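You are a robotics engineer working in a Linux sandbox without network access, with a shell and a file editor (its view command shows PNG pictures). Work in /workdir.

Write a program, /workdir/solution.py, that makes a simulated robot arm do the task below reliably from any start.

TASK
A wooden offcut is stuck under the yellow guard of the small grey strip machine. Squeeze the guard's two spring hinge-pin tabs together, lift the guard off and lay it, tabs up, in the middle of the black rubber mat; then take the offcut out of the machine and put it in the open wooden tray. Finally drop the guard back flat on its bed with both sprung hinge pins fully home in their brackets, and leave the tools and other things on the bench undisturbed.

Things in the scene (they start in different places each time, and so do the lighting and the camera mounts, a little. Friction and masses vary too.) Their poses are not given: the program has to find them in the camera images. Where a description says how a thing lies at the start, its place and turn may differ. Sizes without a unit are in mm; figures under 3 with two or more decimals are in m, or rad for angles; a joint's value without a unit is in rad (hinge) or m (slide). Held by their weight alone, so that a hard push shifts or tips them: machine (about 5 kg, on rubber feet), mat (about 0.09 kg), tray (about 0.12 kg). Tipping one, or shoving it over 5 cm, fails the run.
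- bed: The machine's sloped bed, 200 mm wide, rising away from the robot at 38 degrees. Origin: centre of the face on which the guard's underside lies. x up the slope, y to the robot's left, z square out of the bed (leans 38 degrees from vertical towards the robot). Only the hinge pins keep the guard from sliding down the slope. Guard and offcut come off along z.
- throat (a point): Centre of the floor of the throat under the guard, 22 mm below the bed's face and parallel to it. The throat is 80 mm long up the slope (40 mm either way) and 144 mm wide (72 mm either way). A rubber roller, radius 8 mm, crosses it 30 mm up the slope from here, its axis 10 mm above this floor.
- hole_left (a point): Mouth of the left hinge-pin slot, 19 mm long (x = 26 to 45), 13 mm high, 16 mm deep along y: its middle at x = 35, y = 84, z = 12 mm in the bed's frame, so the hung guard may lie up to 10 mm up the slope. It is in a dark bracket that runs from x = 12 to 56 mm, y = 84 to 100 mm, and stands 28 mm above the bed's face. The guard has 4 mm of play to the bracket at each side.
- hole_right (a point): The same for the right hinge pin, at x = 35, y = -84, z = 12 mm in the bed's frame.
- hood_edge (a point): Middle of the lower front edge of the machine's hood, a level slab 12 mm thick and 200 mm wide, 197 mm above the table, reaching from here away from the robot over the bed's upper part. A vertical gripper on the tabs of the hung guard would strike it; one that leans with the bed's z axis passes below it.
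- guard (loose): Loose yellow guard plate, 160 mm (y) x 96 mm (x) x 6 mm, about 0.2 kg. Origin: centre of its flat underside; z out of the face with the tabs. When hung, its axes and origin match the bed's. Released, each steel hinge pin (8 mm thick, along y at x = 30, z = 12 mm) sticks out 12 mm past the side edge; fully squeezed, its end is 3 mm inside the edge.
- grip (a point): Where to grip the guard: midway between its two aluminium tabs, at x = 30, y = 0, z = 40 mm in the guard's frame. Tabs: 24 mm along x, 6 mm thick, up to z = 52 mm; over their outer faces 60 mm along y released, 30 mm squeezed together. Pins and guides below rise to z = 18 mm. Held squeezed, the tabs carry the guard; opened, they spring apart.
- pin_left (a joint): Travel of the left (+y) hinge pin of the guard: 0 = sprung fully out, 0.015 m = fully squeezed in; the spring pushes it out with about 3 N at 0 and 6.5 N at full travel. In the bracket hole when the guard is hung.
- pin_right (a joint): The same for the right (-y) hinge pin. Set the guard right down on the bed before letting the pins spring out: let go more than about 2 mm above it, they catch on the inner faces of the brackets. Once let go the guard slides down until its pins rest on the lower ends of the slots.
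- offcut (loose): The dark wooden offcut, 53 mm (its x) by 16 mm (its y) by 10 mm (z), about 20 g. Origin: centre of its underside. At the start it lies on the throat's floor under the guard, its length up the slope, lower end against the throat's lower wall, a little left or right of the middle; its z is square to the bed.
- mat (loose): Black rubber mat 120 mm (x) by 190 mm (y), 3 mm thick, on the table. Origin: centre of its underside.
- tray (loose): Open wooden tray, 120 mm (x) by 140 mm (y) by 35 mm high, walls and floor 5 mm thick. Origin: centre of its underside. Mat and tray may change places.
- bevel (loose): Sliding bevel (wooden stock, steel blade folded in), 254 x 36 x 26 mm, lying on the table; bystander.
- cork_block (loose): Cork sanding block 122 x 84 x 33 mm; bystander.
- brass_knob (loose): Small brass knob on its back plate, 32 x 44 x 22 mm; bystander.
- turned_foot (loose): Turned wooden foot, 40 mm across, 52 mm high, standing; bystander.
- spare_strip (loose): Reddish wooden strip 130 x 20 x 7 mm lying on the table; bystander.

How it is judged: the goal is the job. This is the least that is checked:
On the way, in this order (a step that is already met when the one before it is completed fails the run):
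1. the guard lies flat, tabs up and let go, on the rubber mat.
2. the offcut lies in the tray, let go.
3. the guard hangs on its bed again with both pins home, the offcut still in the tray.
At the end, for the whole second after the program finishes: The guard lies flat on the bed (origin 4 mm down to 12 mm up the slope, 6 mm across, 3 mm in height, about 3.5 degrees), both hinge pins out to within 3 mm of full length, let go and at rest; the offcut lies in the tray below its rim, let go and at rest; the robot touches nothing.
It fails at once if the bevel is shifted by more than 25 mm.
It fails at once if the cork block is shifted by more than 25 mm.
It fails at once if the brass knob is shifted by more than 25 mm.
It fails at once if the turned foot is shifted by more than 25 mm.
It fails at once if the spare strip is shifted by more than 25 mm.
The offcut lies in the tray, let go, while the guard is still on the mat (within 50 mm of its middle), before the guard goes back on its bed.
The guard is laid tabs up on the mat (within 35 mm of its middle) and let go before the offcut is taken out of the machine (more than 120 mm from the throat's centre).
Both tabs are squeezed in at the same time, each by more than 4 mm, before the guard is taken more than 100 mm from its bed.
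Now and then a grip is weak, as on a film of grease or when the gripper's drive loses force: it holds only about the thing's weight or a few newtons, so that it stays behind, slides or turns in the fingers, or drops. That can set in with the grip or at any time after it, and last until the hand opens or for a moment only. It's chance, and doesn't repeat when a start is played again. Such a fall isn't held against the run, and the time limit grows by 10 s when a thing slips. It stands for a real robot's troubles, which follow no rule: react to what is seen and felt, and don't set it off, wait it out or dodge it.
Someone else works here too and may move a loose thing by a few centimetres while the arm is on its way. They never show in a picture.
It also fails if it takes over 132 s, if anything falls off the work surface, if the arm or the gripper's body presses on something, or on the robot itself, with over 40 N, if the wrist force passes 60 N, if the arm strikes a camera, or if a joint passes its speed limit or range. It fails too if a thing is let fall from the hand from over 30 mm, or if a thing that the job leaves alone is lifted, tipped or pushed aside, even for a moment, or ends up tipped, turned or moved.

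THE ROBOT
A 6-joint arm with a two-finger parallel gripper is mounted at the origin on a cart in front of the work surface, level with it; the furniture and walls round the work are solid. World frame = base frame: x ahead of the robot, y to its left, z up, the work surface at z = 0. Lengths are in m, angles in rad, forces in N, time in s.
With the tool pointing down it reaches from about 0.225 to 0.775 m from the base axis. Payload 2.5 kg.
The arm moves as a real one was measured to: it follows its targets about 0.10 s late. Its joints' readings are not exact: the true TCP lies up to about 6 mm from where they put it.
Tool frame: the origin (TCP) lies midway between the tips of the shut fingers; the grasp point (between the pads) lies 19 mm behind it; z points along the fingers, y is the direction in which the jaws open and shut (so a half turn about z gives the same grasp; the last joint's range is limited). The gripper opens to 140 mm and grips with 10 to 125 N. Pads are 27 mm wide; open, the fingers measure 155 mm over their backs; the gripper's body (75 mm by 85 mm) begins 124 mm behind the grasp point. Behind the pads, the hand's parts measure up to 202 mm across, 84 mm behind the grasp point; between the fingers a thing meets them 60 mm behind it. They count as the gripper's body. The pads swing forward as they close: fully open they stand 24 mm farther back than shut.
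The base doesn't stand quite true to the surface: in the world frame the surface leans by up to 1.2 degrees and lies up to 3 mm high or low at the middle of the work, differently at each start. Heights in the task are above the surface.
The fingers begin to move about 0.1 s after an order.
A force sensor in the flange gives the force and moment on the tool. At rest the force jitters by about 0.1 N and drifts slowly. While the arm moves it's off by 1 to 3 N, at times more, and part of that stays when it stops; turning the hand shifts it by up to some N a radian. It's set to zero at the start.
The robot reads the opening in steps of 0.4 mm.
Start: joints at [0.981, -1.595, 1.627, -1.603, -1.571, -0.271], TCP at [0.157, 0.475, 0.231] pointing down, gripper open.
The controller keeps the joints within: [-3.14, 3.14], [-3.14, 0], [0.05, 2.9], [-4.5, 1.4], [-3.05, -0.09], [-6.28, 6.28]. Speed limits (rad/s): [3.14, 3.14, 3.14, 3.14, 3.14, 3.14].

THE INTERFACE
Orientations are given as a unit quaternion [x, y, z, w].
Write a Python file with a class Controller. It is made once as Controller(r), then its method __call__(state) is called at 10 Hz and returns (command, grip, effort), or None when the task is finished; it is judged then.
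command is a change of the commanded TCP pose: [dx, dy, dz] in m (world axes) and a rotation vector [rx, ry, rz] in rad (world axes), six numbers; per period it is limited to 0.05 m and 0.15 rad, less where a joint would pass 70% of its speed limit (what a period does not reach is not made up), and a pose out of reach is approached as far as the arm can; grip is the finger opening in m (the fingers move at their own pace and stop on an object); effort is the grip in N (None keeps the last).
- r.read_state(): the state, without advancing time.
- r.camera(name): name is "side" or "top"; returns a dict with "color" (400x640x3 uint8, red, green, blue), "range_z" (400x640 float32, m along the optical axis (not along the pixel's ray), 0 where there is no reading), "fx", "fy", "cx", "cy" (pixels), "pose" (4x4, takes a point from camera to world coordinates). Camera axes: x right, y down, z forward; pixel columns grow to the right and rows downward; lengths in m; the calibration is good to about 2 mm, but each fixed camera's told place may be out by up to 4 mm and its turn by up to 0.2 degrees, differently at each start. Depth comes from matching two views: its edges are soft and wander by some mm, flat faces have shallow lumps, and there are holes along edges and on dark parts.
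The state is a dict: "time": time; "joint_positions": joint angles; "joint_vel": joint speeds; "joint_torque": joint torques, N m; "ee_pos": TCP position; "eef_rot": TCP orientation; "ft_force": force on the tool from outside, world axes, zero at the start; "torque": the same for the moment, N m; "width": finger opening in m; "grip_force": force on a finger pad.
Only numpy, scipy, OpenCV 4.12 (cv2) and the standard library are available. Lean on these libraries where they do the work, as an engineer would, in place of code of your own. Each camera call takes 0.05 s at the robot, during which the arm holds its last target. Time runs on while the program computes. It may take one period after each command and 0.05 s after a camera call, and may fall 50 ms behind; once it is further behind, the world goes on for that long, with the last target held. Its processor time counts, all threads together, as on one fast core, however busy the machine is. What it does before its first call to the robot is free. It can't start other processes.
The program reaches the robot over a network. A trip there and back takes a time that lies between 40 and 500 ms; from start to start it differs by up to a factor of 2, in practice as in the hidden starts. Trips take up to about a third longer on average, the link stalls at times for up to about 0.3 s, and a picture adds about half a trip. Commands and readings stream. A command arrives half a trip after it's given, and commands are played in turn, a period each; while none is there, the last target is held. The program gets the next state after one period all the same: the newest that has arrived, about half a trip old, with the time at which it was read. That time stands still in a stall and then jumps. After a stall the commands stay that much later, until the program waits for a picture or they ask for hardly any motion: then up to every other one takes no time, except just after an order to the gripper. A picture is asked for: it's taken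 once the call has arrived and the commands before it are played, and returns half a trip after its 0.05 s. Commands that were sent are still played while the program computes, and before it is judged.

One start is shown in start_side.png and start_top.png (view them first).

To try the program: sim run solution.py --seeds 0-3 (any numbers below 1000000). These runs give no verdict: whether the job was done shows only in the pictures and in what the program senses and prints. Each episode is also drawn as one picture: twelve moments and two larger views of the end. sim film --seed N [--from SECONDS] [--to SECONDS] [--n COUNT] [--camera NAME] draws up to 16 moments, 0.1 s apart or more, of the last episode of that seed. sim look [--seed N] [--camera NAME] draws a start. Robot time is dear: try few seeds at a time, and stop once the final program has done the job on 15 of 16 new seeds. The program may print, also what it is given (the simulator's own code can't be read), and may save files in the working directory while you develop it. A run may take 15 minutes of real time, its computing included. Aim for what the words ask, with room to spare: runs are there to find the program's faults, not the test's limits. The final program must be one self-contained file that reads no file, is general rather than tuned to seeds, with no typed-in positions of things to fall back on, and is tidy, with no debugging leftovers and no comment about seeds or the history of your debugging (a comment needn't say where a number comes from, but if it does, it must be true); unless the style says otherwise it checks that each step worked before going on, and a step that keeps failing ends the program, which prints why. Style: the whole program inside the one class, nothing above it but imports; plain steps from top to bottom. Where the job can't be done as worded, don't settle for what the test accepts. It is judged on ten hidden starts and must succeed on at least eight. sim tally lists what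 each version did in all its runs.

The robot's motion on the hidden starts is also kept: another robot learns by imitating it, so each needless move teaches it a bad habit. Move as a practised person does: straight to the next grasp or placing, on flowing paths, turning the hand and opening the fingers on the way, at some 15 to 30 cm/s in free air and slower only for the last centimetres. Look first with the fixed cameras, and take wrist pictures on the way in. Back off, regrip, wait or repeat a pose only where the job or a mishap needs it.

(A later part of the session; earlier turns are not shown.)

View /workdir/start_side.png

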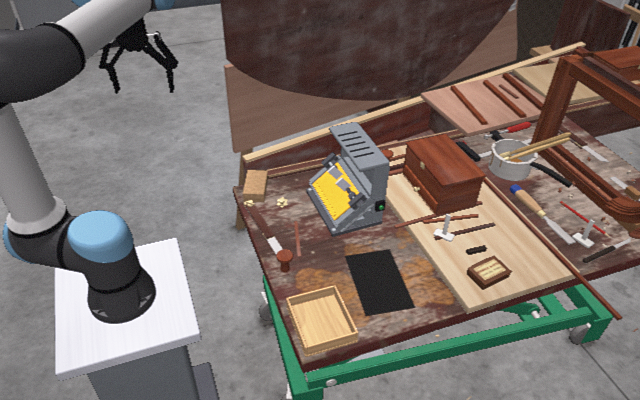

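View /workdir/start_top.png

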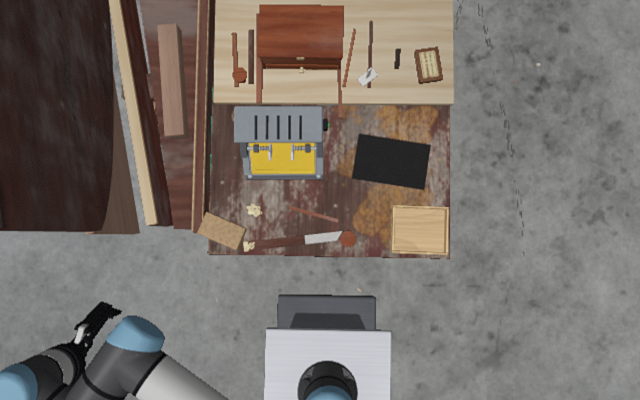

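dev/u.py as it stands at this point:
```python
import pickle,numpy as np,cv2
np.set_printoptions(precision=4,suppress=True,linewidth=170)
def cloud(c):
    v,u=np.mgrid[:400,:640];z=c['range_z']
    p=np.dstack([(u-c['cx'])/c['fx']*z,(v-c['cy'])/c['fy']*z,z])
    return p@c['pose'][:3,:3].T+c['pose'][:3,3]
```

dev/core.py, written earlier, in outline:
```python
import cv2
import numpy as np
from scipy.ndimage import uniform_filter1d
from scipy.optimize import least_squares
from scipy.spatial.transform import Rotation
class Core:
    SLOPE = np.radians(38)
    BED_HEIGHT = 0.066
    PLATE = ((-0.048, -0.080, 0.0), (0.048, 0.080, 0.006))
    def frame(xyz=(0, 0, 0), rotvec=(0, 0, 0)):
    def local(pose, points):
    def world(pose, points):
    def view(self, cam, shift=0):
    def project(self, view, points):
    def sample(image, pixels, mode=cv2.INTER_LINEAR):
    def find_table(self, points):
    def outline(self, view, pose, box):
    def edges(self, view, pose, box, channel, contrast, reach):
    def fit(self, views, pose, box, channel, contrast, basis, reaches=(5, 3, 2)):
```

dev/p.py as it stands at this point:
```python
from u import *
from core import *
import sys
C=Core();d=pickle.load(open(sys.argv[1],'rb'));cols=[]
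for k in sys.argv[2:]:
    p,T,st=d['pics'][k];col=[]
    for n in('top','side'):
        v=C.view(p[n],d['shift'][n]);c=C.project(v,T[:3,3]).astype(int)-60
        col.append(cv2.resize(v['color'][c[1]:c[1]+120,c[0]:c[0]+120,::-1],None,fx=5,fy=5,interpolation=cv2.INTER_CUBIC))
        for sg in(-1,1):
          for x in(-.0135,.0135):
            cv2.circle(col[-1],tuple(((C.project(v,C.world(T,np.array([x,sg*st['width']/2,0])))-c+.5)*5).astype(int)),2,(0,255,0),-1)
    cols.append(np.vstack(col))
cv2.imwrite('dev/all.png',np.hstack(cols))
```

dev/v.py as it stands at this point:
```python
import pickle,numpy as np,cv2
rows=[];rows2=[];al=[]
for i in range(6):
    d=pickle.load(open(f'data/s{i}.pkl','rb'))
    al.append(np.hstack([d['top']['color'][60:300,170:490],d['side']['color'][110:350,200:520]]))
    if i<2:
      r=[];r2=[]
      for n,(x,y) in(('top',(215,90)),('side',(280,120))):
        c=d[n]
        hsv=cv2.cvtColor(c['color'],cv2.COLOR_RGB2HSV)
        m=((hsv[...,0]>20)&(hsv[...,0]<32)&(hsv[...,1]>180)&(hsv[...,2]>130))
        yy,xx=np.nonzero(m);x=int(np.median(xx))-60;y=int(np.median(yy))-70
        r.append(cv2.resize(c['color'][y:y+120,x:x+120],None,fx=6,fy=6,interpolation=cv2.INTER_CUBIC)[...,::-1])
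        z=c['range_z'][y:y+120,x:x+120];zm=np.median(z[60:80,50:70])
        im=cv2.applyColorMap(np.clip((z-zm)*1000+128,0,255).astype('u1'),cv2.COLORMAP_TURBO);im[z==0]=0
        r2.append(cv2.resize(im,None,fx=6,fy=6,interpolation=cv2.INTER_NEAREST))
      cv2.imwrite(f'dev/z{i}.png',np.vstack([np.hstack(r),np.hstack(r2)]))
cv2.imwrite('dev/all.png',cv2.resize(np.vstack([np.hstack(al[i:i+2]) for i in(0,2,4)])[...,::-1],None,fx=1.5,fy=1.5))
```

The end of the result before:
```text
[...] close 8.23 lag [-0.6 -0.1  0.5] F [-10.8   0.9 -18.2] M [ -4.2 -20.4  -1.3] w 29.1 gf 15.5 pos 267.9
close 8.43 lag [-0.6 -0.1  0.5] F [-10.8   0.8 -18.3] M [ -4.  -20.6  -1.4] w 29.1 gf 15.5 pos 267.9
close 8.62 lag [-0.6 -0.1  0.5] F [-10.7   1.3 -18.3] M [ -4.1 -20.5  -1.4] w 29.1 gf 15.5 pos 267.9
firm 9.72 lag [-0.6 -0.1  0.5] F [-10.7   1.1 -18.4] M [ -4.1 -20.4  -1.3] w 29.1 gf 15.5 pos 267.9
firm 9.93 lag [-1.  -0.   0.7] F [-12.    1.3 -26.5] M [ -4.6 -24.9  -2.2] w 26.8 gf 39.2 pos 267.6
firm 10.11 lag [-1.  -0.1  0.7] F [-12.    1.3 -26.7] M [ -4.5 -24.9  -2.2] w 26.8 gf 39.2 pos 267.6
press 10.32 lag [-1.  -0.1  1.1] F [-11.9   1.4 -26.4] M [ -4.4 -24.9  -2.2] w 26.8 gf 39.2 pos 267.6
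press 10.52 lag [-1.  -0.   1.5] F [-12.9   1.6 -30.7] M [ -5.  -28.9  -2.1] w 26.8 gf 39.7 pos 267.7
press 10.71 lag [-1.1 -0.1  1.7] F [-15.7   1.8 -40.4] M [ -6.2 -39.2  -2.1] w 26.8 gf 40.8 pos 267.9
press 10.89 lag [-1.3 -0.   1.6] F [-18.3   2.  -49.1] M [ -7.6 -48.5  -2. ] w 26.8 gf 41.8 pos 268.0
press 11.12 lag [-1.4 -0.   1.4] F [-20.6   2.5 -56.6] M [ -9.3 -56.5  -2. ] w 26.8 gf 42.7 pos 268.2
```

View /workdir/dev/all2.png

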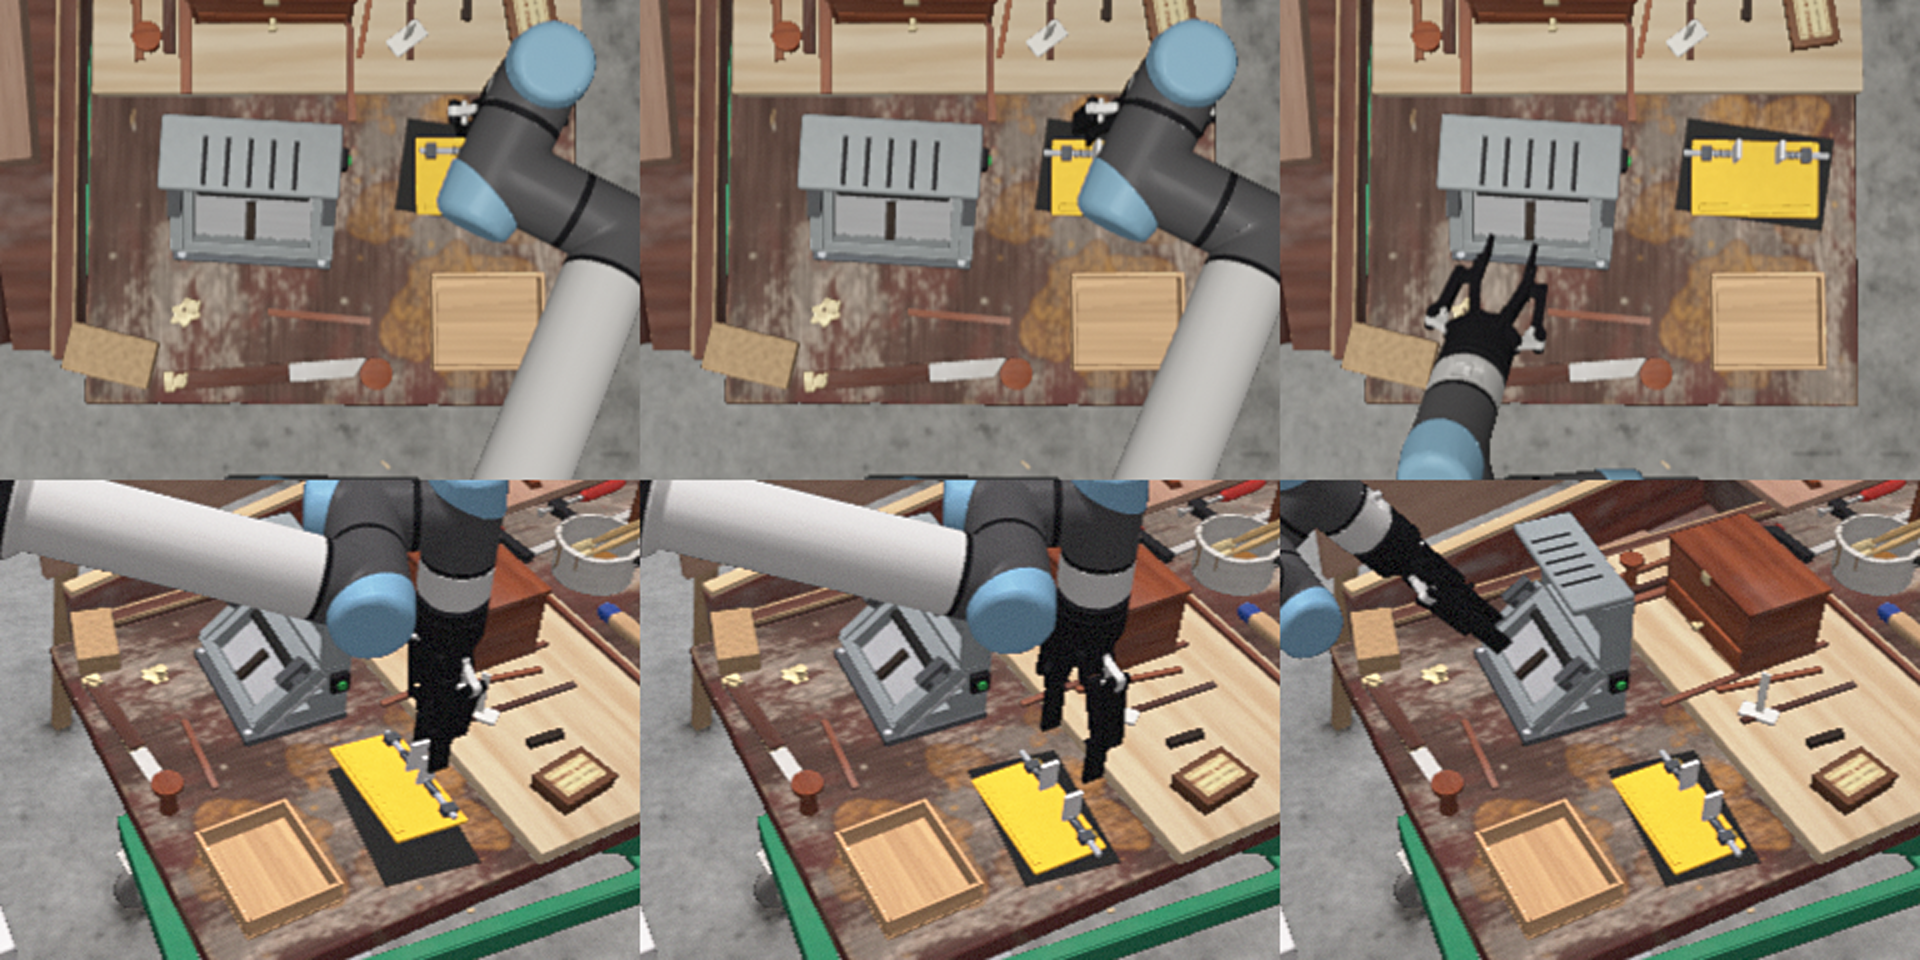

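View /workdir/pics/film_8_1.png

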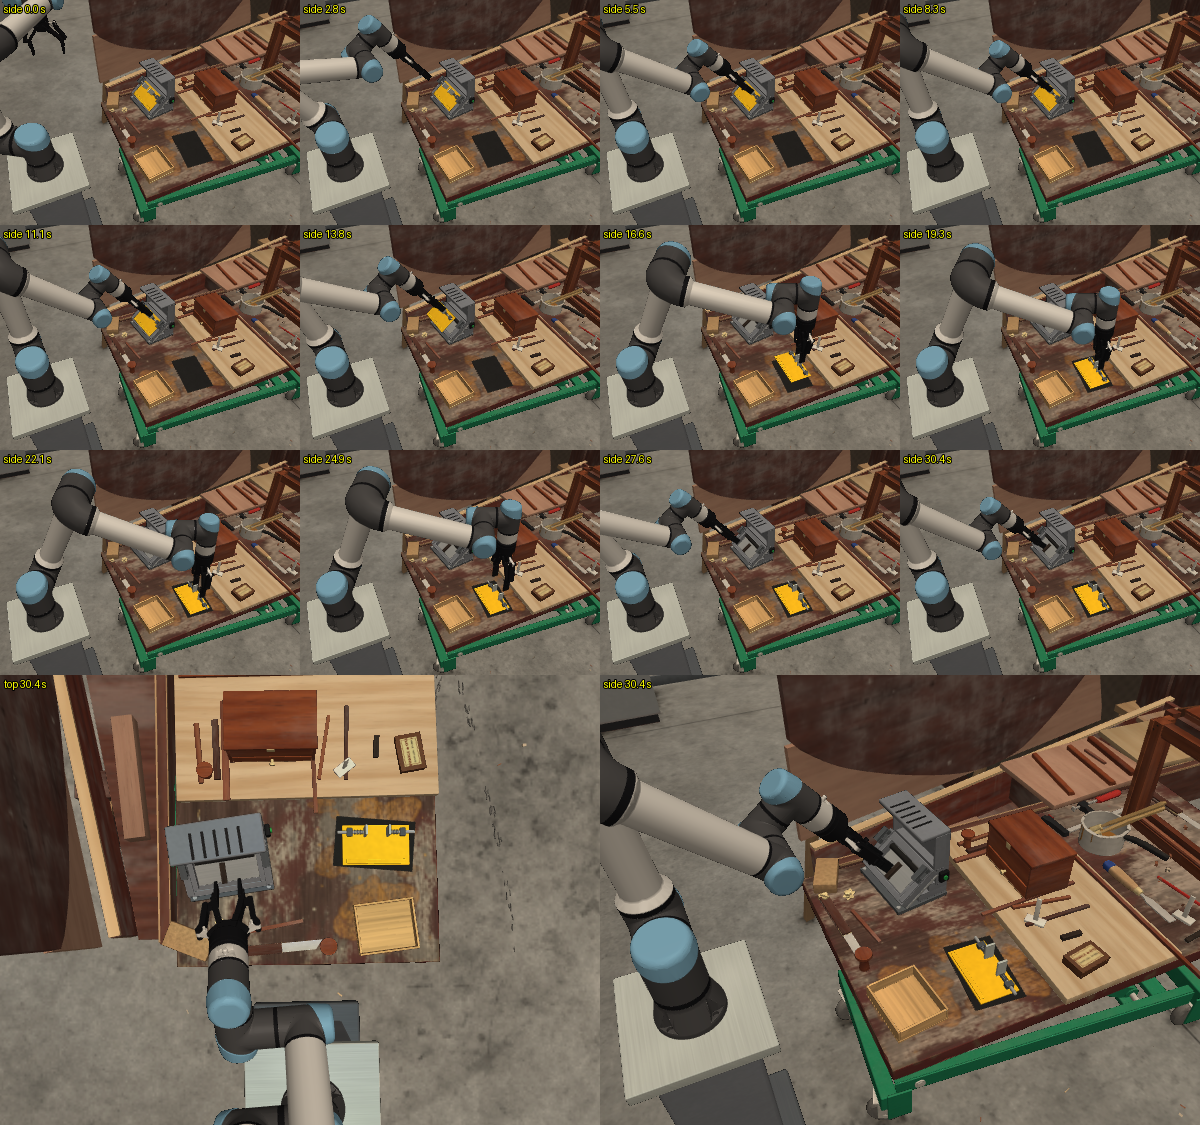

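```bash
cd /workdir; cat > dev/t2.py <<'E'
from u import *
from core import *
import sys
C=Core();cols=[]
def swing(w): return .1*(1-np.sqrt(1-(w/.2-.049)**2))
def fit(views,pose,boxes,basis,reaches):
    x=np.zeros(len(basis));moved=lambda x: pose@C.frame(*(x@basis).reshape(2,3))
    for reach in reaches:
        seen=[(v,*C.edges(v,moved(x),b,'dark',35,reach)) for v in views for b in boxes]
        def mis(x):
            at=moved(x);return np.concatenate([np.sum((C.project(v,C.world(at,p))-q)*n,1) for v,p,n,q in seen]+[x])
        r=least_squares(mis,x,loss='cauchy',f_scale=reach/6,max_nfev=12);x=r.x
    return moved(x),r,seen
for f in('420087','445745'):
  d=pickle.load(open(f'data/exp_{f}.pkl','rb'))
  for k in('pre','at','lifted','throat','released'):
    p,T,st=d['pics'][k];vs=[C.view(p[n],d['shift'][n]) for n in('top','side')]
    for v in vs:v['dark']=-v['rgb'].mean(2)
    w=st['width'];s=swing(w)
    for hw,th in((.0135,.0075),(.011,.0075),(.011,.006)):
        bx=[((-hw,w/2,-.03-s),(hw,w/2+th,-s)),((-hw,-w/2-th,-.03-s),(hw,-w/2,-s))]
        H,r,seen=fit(vs,T,bx,np.eye(6)[:3]*.01,(5,3,2,2))
        print(f,k,hw,th,(H[:3,3]-T[:3,3])*1e3,len(r.fun),(abs(r.fun)<.6).sum(),np.median(abs(r.fun)).round(2),np.median(r.fun).round(2))
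        if hw==.0135 and k in('pre','throat'):
          col=[]
          for v in vs:
            c=C.project(v,T[:3,3]).astype(int)-30
            im=cv2.resize(v['color'][c[1]:c[1]+60,c[0]:c[0]+60,::-1],None,fx=8,fy=8,interpolation=cv2.INTER_CUBIC);col.append(im)
            for b in bx:
              for pt in C.project(v,C.world(H,C.outline(v,H,b)[0])): cv2.circle(im,tuple(((pt-c+.5)*8).astype(int)),2,(0,255,0),-1)
            for vv,_,_,q in seen:
              if vv is v:
                for pt in q: cv2.circle(im,tuple(((pt-c+.5)*8).astype(int)),2,(0,0,255),-1)
          cols.append(np.vstack(col))
cv2.imwrite('dev/all.png',np.hstack(cols))
# colours
for i in range(6):
    d=pickle.load(open(f'data/s{i}.pkl','rb'))
    for n in('top','side'):
        v=C.view(d[n]);T=C.find_table(v['xyz'].reshape(-1,3));L=C.local(T,v['xyz'])
        m=(abs(L[...,2])<.012)&(abs(L[...,0])<.18)&(abs(L[...,1])<.33)
        px=v['rgb'][m];_,lab,cen=cv2.kmeans(px,7,None,(3,20,1),2,cv2.KMEANS_PP_CENTERS)
        print(i,n,[tuple(int(a) for a in cv2.cvtColor(c[None,None].astype('u1'),cv2.COLOR_RGB2HSV)[0,0]) for c in cen[cen.sum(1).argsort()]])
d=pickle.load(open(f'data/exp_445745.pkl','rb'))
v=C.view(d['pics']['released'][0]['top'],d['shift']['top']);L=C.local(d['B'],v['xyz']);m=(abs(L[...,0]+.01)<.02)&(abs(L[...,1])<.06)&(L[...,2]<0)
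print(np.percentile(v['rgb'][m],[2,5,8,50],axis=0),np.median(L[m],0))
L=C.local(d['B']@C.frame(rotvec=(0,C.SLOPE,0)),v['xyz']);m=abs(L[...,2]-.143)<.008;m&=(abs(L[...,0])<.15)&(abs(L[...,1])<.13);print(np.percentile(L[m],[.5,99.5],axis=0))
E
python3 dev/t2.py
```

View /workdir/dev/all.png

```text
420087 pre 0.0135 0.0075 [2.9717 1.5604 4.154 ] 75 54 0.39 0.29
420087 pre 0.011 0.0075 [1.9127 1.4952 3.9371] 67 54 0.36 0.18
420087 pre 0.011 0.006 [4.8853 0.6799 4.5072] 65 54 0.29 -0.05
420087 at 0.0135 0.0075 [3.0477 0.8879 5.672 ] 88 62 0.41 0.2
420087 at 0.011 0.0075 [3.377  1.0126 5.9955] 78 57 0.33 0.02
420087 at 0.011 0.006 [4.371  0.8628 5.1034] 74 55 0.39 -0.03
420087 lifted 0.0135 0.0075 [2.0807 0.11   6.2686] 77 50 0.37 0.12
420087 lifted 0.011 0.0075 [0.9439 0.9954 4.5823] 63 36 0.34 0.03
420087 lifted 0.011 0.006 [4.2    0.5142 5.4483] 68 42 0.45 -0.06
420087 throat 0.0135 0.0075 [3.2573 1.5927 5.0642] 83 71 0.18 0.14
420087 throat 0.011 0.0075 [4.5665 0.9394 6.3037] 76 63 0.29 0.02
420087 throat 0.011 0.006 [5.342  0.7546 5.8872] 77 62 0.28 -0.14
420087 released 0.0135 0.0075 [4.4619 0.6299 2.5729] 58 46 0.18 0.12
420087 released 0.011 0.0075 [ 3.1204 -0.2587  3.677 ] 49 40 0.19 -0.09
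420087 released 0.011 0.006 [2.6293 0.2939 1.8871] 51 36 0.22 -0.18
445745 pre 0.0135 0.0075 [ 1.175  -1.1057  4.4495] 84 67 0.35 0.19
445745 pre 0.011 0.0075 [ 2.2431 -1.1822  5.5393] 78 56 0.25 0.03
445745 pre 0.011 0.006 [ 3.6818 -0.6508  3.8831] 72 51 0.26 -0.04
445745 at 0.0135 0.0075 [ 1.3756 -1.5756  4.9334] 88 65 0.39 0.19
445745 at 0.011 0.0075 [ 2.2208 -1.2566  5.3215] 79 57 0.38 0.06
445745 at 0.011 0.006 [ 3.7697 -0.7262  3.595 ] 74 55 0.27 -0.01
445745 lifted 0.0135 0.0075 [ 0.1121 -1.9973  4.6314] 85 54 0.3 0.15
445745 lifted 0.011 0.0075 [-0.9992 -1.4617  2.7768] 74 43 0.35 -0.03
445745 lifted 0.011 0.006 [ 0.4664 -0.0689  0.1511] 65 35 0.5 -0.07
445745 throat 0.0135 0.0075 [-6.7044 -3.382  16.0618] 72 54 0.24 0.06
445745 throat 0.011 0.0075 [-3.8834 -2.7681 15.0389] 69 50 0.22 -0.05
445745 throat 0.011 0.006 [ 3.4308 -0.796   5.4122] 72 53 0.3 -0.18
445745 released 0.0135 0.0075 [ 1.9762 -0.7864  2.5284] 53 41 0.19 0.13
445745 released 0.011 0.0075 [ 0.852  -1.4828  3.4832] 50 35 0.18 -0.11
445745 released 0.011 0.006 [-0.0296 -1.1891  2.1637] 51 41 0.19 -0.07
0 top [(15, 10, 49), (8, 84, 103), (11, 86, 128), (13, 69, 144), (14, 48, 158), (16, 90, 204), (21, 24, 210)]
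0 side [(5, 31, 49), (6, 86, 98), (9, 84, 122), (11, 73, 143), (12, 57, 161), (15, 105, 228), (21, 26, 235)]
1 top [(30, 18, 43), (10, 89, 95), (14, 84, 118), (17, 70, 134), (18, 53, 149), (20, 96, 200), (26, 22, 194)]
1 side [(9, 37, 48), (7, 98, 101), (10, 90, 125), (12, 85, 150), (13, 73, 171), (18, 113, 238), (20, 33, 232)]
2 top [(150, 6, 41), (7, 81, 98), (9, 72, 117), (14, 111, 147), (12, 51, 135), (13, 45, 153), (18, 77, 208)]
2 side [(174, 27, 47), (7, 87, 106), (8, 77, 126), (12, 94, 155), (12, 66, 165), (13, 55, 185), (21, 78, 247)]
3 top [(30, 5, 48), (7, 85, 105), (9, 77, 126), (11, 52, 141), (14, 103, 158), (14, 49, 161), (18, 74, 220)]
3 side [(6, 28, 46), (6, 89, 97), (8, 84, 118), (11, 65, 138), (13, 116, 160), (12, 61, 163), (19, 91, 241)]
4 top [(120, 7, 35), (7, 79, 87), (11, 78, 111), (13, 65, 126), (13, 42, 139), (17, 90, 182), (21, 18, 184)]
4 side [(5, 29, 52), (7, 78, 104), (9, 76, 127), (12, 77, 149), (11, 53, 164), (17, 97, 229), (15, 9, 227)]
5 top [(135, 15, 35), (5, 71, 83), (7, 70, 98), (12, 89, 120), (12, 46, 123), (14, 39, 139), (19, 69, 185)]
5 side [(165, 26, 39), (3, 74, 90), (7, 76, 111), (11, 76, 134), (8, 40, 147), (17, 90, 224), (0, 3, 223)]
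[[ 54.    43.    35.  ]
 [ 56.    46.    38.  ]
 [ 63.    55.64  50.  ]
 [146.   145.   138.  ]] [-0.0104  0.0002 -0.022 ]
[[ 0.0135 -0.0968  0.1358]
 [ 0.0912  0.0929  0.15  ]]
```

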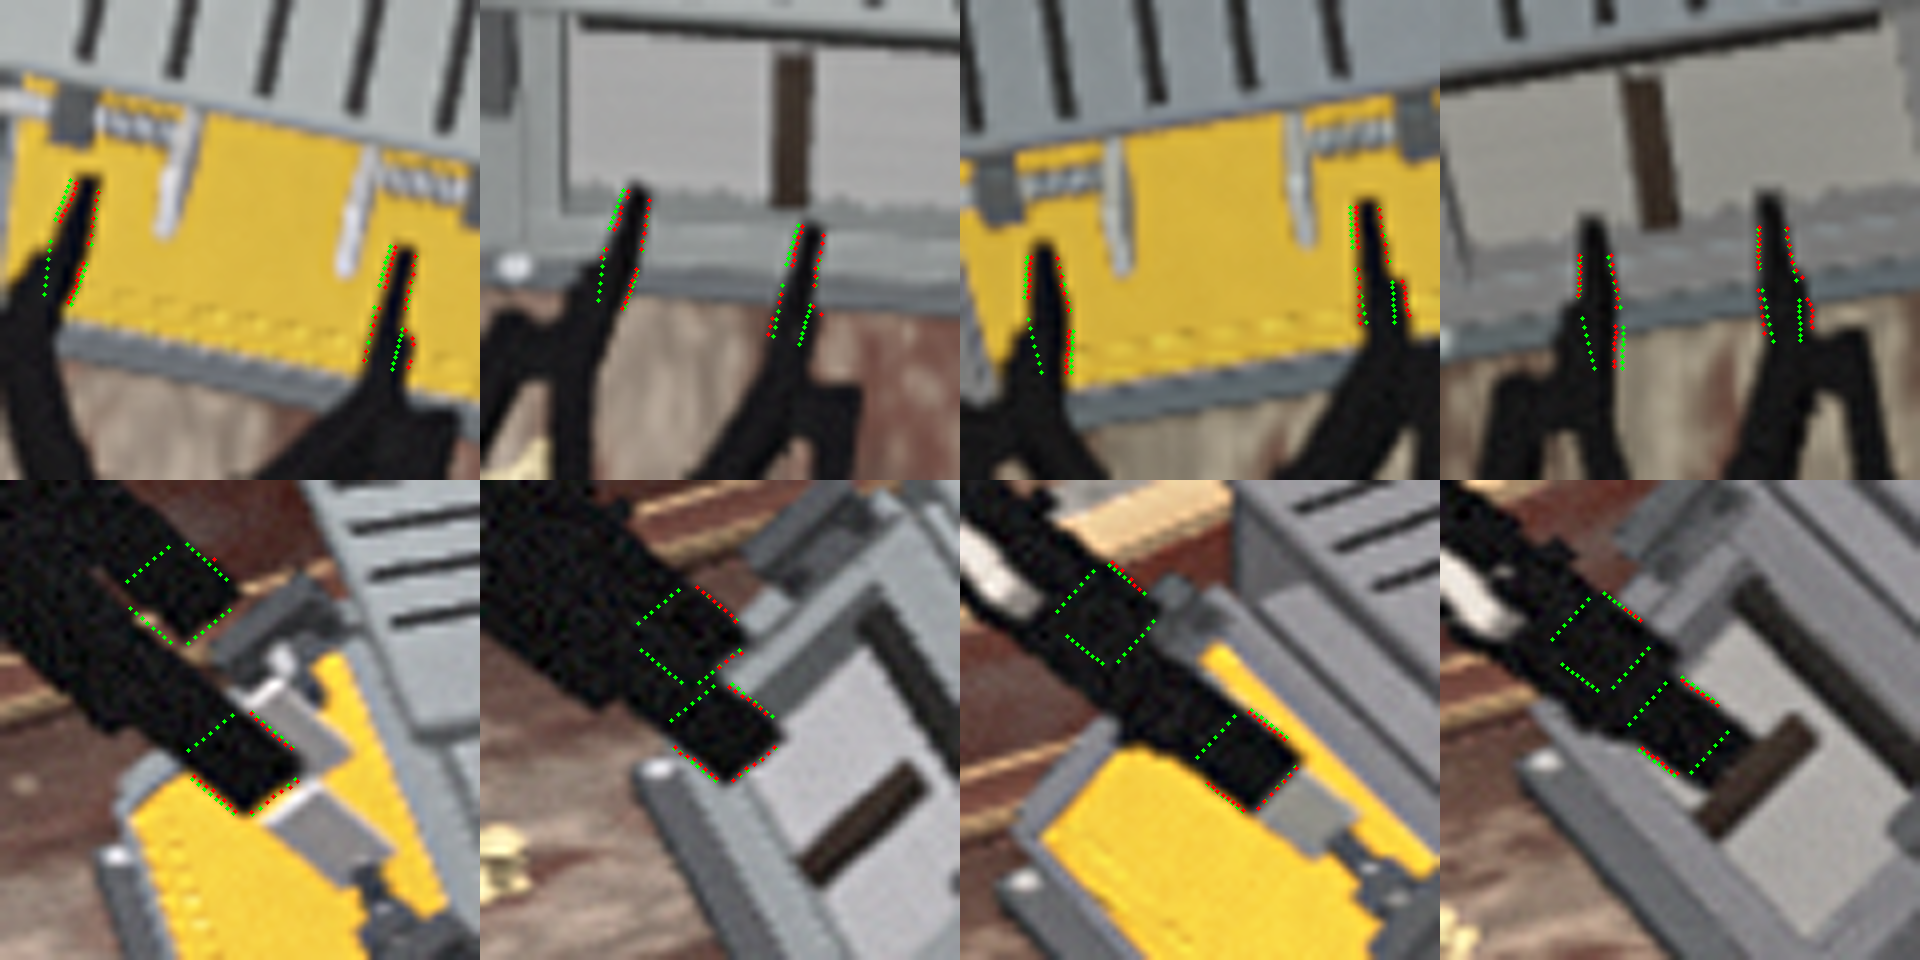

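```bash
cd /workdir; cat > dev/t3.py <<'E'
from u import *
from core import *
import time
C=Core()
def swing(w): return .1*(1-np.sqrt(1-(w/.2-.049)**2))
def corners(box): return np.array(np.meshgrid(*np.transpose(box))).reshape(3,-1).T
def hand(vs,es,T,w,hw,th,inn=0,L=.012,blur=.6):
    offs=np.mgrid[-14:14.1:.7,-14:14.1:.7,-14:14.1:.7].reshape(3,-1).T*1e-3;cost=0
    for v,e,sides in zip(vs,es,((-1,1),(1,))):
        c=C.project(v,T[:3,3]);Z=4
        grid=np.dstack(np.meshgrid(*[np.arange(-160,160)/Z]*2))+c
        bg=C.sample(e['rgb'].mean(2),grid);im=C.sample(v['rgb'].mean(2),grid)
        def draw(length):
            m=np.zeros((320,320),'u1')
            for sg in sides:
                px=(C.project(v,C.world(T,corners(((-hw,sg*(w/2+inn),-length-swing(w)),(hw,sg*(w/2+th),-swing(w))))))-c)*Z+160
                cv2.fillConvexPoly(m,cv2.convexHull((px*16).astype('i4')),255,shift=4)
            return m.astype('f4')/255
        cover=cv2.GaussianBlur(draw(.06),None,blur*Z);near=(cv2.dilate(draw(L),cv2.getStructuringElement(2,(21,21)))).astype('f4')
        a=bg-im;b=bg-18;f=lambda x,k:cv2.filter2D(x,-1,k)
        err=(f(a*a,near)-2*f(a*b,near*cover)+f(b*b,near*cover**2))/f(b*b,near)
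        sh=(C.project(v,T[:3,3]+offs)-c)*Z+160
        cost=cost+C.sample(err,sh.reshape(41,-1,2)).ravel()
    return offs[cost.argmin()]*1e3,cost.min()
for f in('420087','445745'):
  d=pickle.load(open(f'data/exp_{f}.pkl','rb'))
  V=lambda k:[C.view(d['pics'][k][0][n],d['shift'][n]) for n in('top','side')]
  es=V('start')
  for k in('pre','at'):
    p,T,st=d['pics'][k];vs=V(k)
    for a in((.0135,.0075),(.0135,.0065),(.0135,.0055),(.0125,.0065),(.011,.0065),(.011,.0075),(.0135,.0075,.001),(.0135,.0065,0,.008)):
        t=time.time();print(f,k,a,*hand(vs,es,T,st['width'],*a),round(time.time()-t,3))
  B=d['B'];PL=((-0.048, -0.080, 0.0035), (0.048, 0.080, 0.006))
  for k in('start','at','closed','lifted','overmat','released'):
    p,T,st=d['pics'][k];vs=V(k)
    G0=B if k in('start','at','closed') else T@np.diag([1.,-1,-1,1])@C.frame((-.03,0,-.027 if k!='released' else -.08))
    for idx in([0,1,2],[0,1,2,4],range(6)):
        G,n=C.fit(vs,G0,PL,'yellow',70,np.diag([.02]*3+[.2]*3)[list(idx)])
        D=np.linalg.inv(G0)@G;print(f,k,D[:3,3]*1e3,np.degrees(Rotation.from_matrix(D[:3,:3]).as_rotvec()),n,[len(s[1]) for s in C.seen])
E
python3 dev/t3.py
```

```text
420087 pre (0.0135, 0.0075) [2.1 0.7 7. ] 0.051877532 0.332
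420087 pre (0.0135, 0.0065) [2.1 0.7 6.3] 0.047618374 0.314
420087 pre (0.0135, 0.0055) [2.8 0.7 4.9] 0.053131822 0.308
420087 pre (0.0125, 0.0065) [2.8 0.7 5.6] 0.038597647 0.313
420087 pre (0.011, 0.0065) [2.8 0.7 4.9] 0.047709726 0.305
420087 pre (0.011, 0.0075) [2.8 1.4 4.9] 0.0454844 0.309
420087 pre (0.0135, 0.0075, 0.001) [2.1 0.7 7. ] 0.03539796 0.31
420087 pre (0.0135, 0.0065, 0, 0.008) [2.1 0.7 6.3] 0.044005573 0.311
420087 at (0.0135, 0.0075) [2.1 0.7 6.3] 0.057312377 0.292
420087 at (0.0135, 0.0065) [2.8 0.7 5.6] 0.056410454 0.293
420087 at (0.0135, 0.0055) [3.5 0.7 4.2] 0.06496041 0.292
420087 at (0.0125, 0.0065) [2.8 0.7 5.6] 0.045904282 0.291
420087 at (0.011, 0.0065) [3.5 0.7 4.9] 0.05482161 0.294
420087 at (0.011, 0.0075) [3.5 0.7 5.6] 0.04942526 0.294
420087 at (0.0135, 0.0075, 0.001) [2.8 0.7 6.3] 0.038167827 0.303
420087 at (0.0135, 0.0065, 0, 0.008) [2.8 0.7 5.6] 0.05088613 0.296
420087 start [-0.1822  0.1756 -0.3096] [-0.  0. -0.] 213 [87, 123]
420087 start [-0.0009 -0.0317  0.253 ] [-0.     -0.7964 -0.    ] 216 [87, 125]
420087 start [-0.0183 -0.0415  0.2233] [ 0.1323 -0.7827 -0.0205] 219 [87, 126]
420087 at [-0.5007  0.6216 -1.0205] [-0.  0. -0.] 147 [42, 102]
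420087 at [-0.2027  0.5331 -0.2909] [-0.     -0.8814 -0.    ] 153 [43, 106]
420087 at [-0.0455  0.5045  0.0453] [ 0.3074 -0.9977 -0.0522] 155 [44, 105]
420087 closed [-0.4686  2.8924 -0.9198] [-0.  0. -0.] 169 [51, 115]
420087 closed [-0.2669  2.8178 -0.4636] [-0.     -0.7152 -0.    ] 172 [51, 117]
420087 closed [-0.2403  2.7923 -0.3905] [ 0.0887 -0.7544 -0.077 ] 173 [51, 116]
420087 lifted [-1.6071  2.0885 -1.1799] [ 0. -0. -0.] 249 [121, 136]
420087 lifted [-1.7323  2.0985 -1.3345] [ 0.      0.4527 -0.    ] 245 [121, 136]
420087 lifted [-1.6312  2.0145 -1.0759] [ 0.1866  0.0604 -0.7006] 265 [123, 136]
420087 overmat [-6.8129  1.1862  2.3913] [-0. -0. -0.] 107 [53, 116]
420087 overmat [-9.7326  1.0083  1.7598] [-0.      6.4272 -0.    ] 182 [53, 127]
420087 overmat [-9.6728  1.0496  1.7674] [ 0.1906  6.3441 -0.0965] 184 [53, 127]
420087 released [-4.0158  0.9635 -4.4348] [-0. -0.  0.] 167 [45, 121]
420087 released [-4.0485  0.9599 -4.4333] [-0.      0.2395  0.    ] 166 [45, 121]
420087 released [-4.0111  0.9279 -4.186 ] [ 0.6253 -0.3478 -0.7527] 171 [45, 120]
445745 pre (0.0135, 0.0075) [ 0.7 -2.1  4.9] 0.048436023 0.458
445745 pre (0.0135, 0.0065) [ 0.7 -2.1  4.9] 0.051674426 0.312
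445745 pre (0.0135, 0.0055) [ 2.1 -1.4  2.8] 0.06007383 0.315
445745 pre (0.0125, 0.0065) [ 1.4 -1.4  3.5] 0.04041799 0.31
445745 pre (0.011, 0.0065) [ 2.1 -1.4  2.8] 0.053509574 0.31
445745 pre (0.011, 0.0075) [ 1.4 -1.4  3.5] 0.051272817 0.313
445745 pre (0.0135, 0.0075, 0.001) [ 0.7 -2.1  5.6] 0.029475115 0.322
445745 pre (0.0135, 0.0065, 0, 0.008) [ 0.7 -2.1  4.9] 0.04780816 0.316
445745 at (0.0135, 0.0075) [ 0.7 -2.1  5.6] 0.05680807 0.378
445745 at (0.0135, 0.0065) [ 1.4 -1.4  4.2] 0.061492797 0.298
445745 at (0.0135, 0.0055) [ 2.1 -1.4  2.8] 0.070343986 0.293
445745 at (0.0125, 0.0065) [ 2.1 -1.4  3.5] 0.046122167 0.295
445745 at (0.011, 0.0065) [ 2.8 -1.4  3.5] 0.04893313 0.295
445745 at (0.011, 0.0075) [ 2.1 -1.4  4.2] 0.04671428 0.293
445745 at (0.0135, 0.0075, 0.001) [ 0.7 -2.1  5.6] 0.038213078 0.29
445745 at (0.0135, 0.0065, 0, 0.008) [ 1.4 -1.4  4.2] 0.05611988 0.307
445745 start [-0.0563  0.0428 -0.1332] [0. 0. 0.] 221 [86, 132]
445745 start [-0.0319 -0.0036  0.1159] [ 0.    -0.399 -0.   ] 223 [86, 133]
445745 start [-0.0299  0.0614  0.1554] [-0.2435 -0.4192  0.1849] 225 [86, 133]
445745 at [ 0.0447  0.0558 -0.066 ] [0. 0. 0.] 171 [42, 126]
445745 at [0.0904 0.0016 0.2319] [ 0.     -0.4922  0.    ] 171 [42, 125]
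445745 at [0.0718 0.0636 0.1529] [-0.1692 -0.3427  0.1553] 173 [41, 126]
445745 closed [ 0.2641 -1.7939  0.2236] [0. 0. 0.] 176 [58, 115]
445745 closed [ 0.2722 -1.8051  0.2813] [ 0.     -0.0936 -0.    ] 177 [58, 115]
445745 closed [ 0.2882 -1.8131  0.2937] [-0.2218 -0.2863 -0.1139] 179 [57, 116]
445745 lifted [-1.5343 -1.2323 -0.5635] [ 0.  0. -0.] 248 [124, 137]
445745 lifted [-1.6297 -1.2499 -0.5137] [0.     0.7393 0.    ] 254 [124, 136]
445745 lifted [-1.4361 -1.2666 -0.7477] [-0.3381  0.0281 -0.8469] 265 [125, 134]
445745 overmat [-4.4807 -1.4753  0.3992] [0. 0. 0.] 160 [46, 121]
445745 overmat [-4.7413 -1.4785  0.4161] [0.    0.768 0.   ] 161 [46, 121]
445745 overmat [-4.5807 -1.5976  0.5466] [-0.3626  0.2565 -0.814 ] 174 [46, 122]
445745 released [-3.7656 -1.8445  0.6476] [0. 0. 0.] 161 [40, 123]
445745 released [-3.7385 -1.8402  0.6294] [ 0.     -0.0977 -0.    ] 162 [40, 125]
445745 released [-3.629  -1.9316  0.759 ] [ 0.1422 -0.6785 -0.7966] 168 [39, 123]
```

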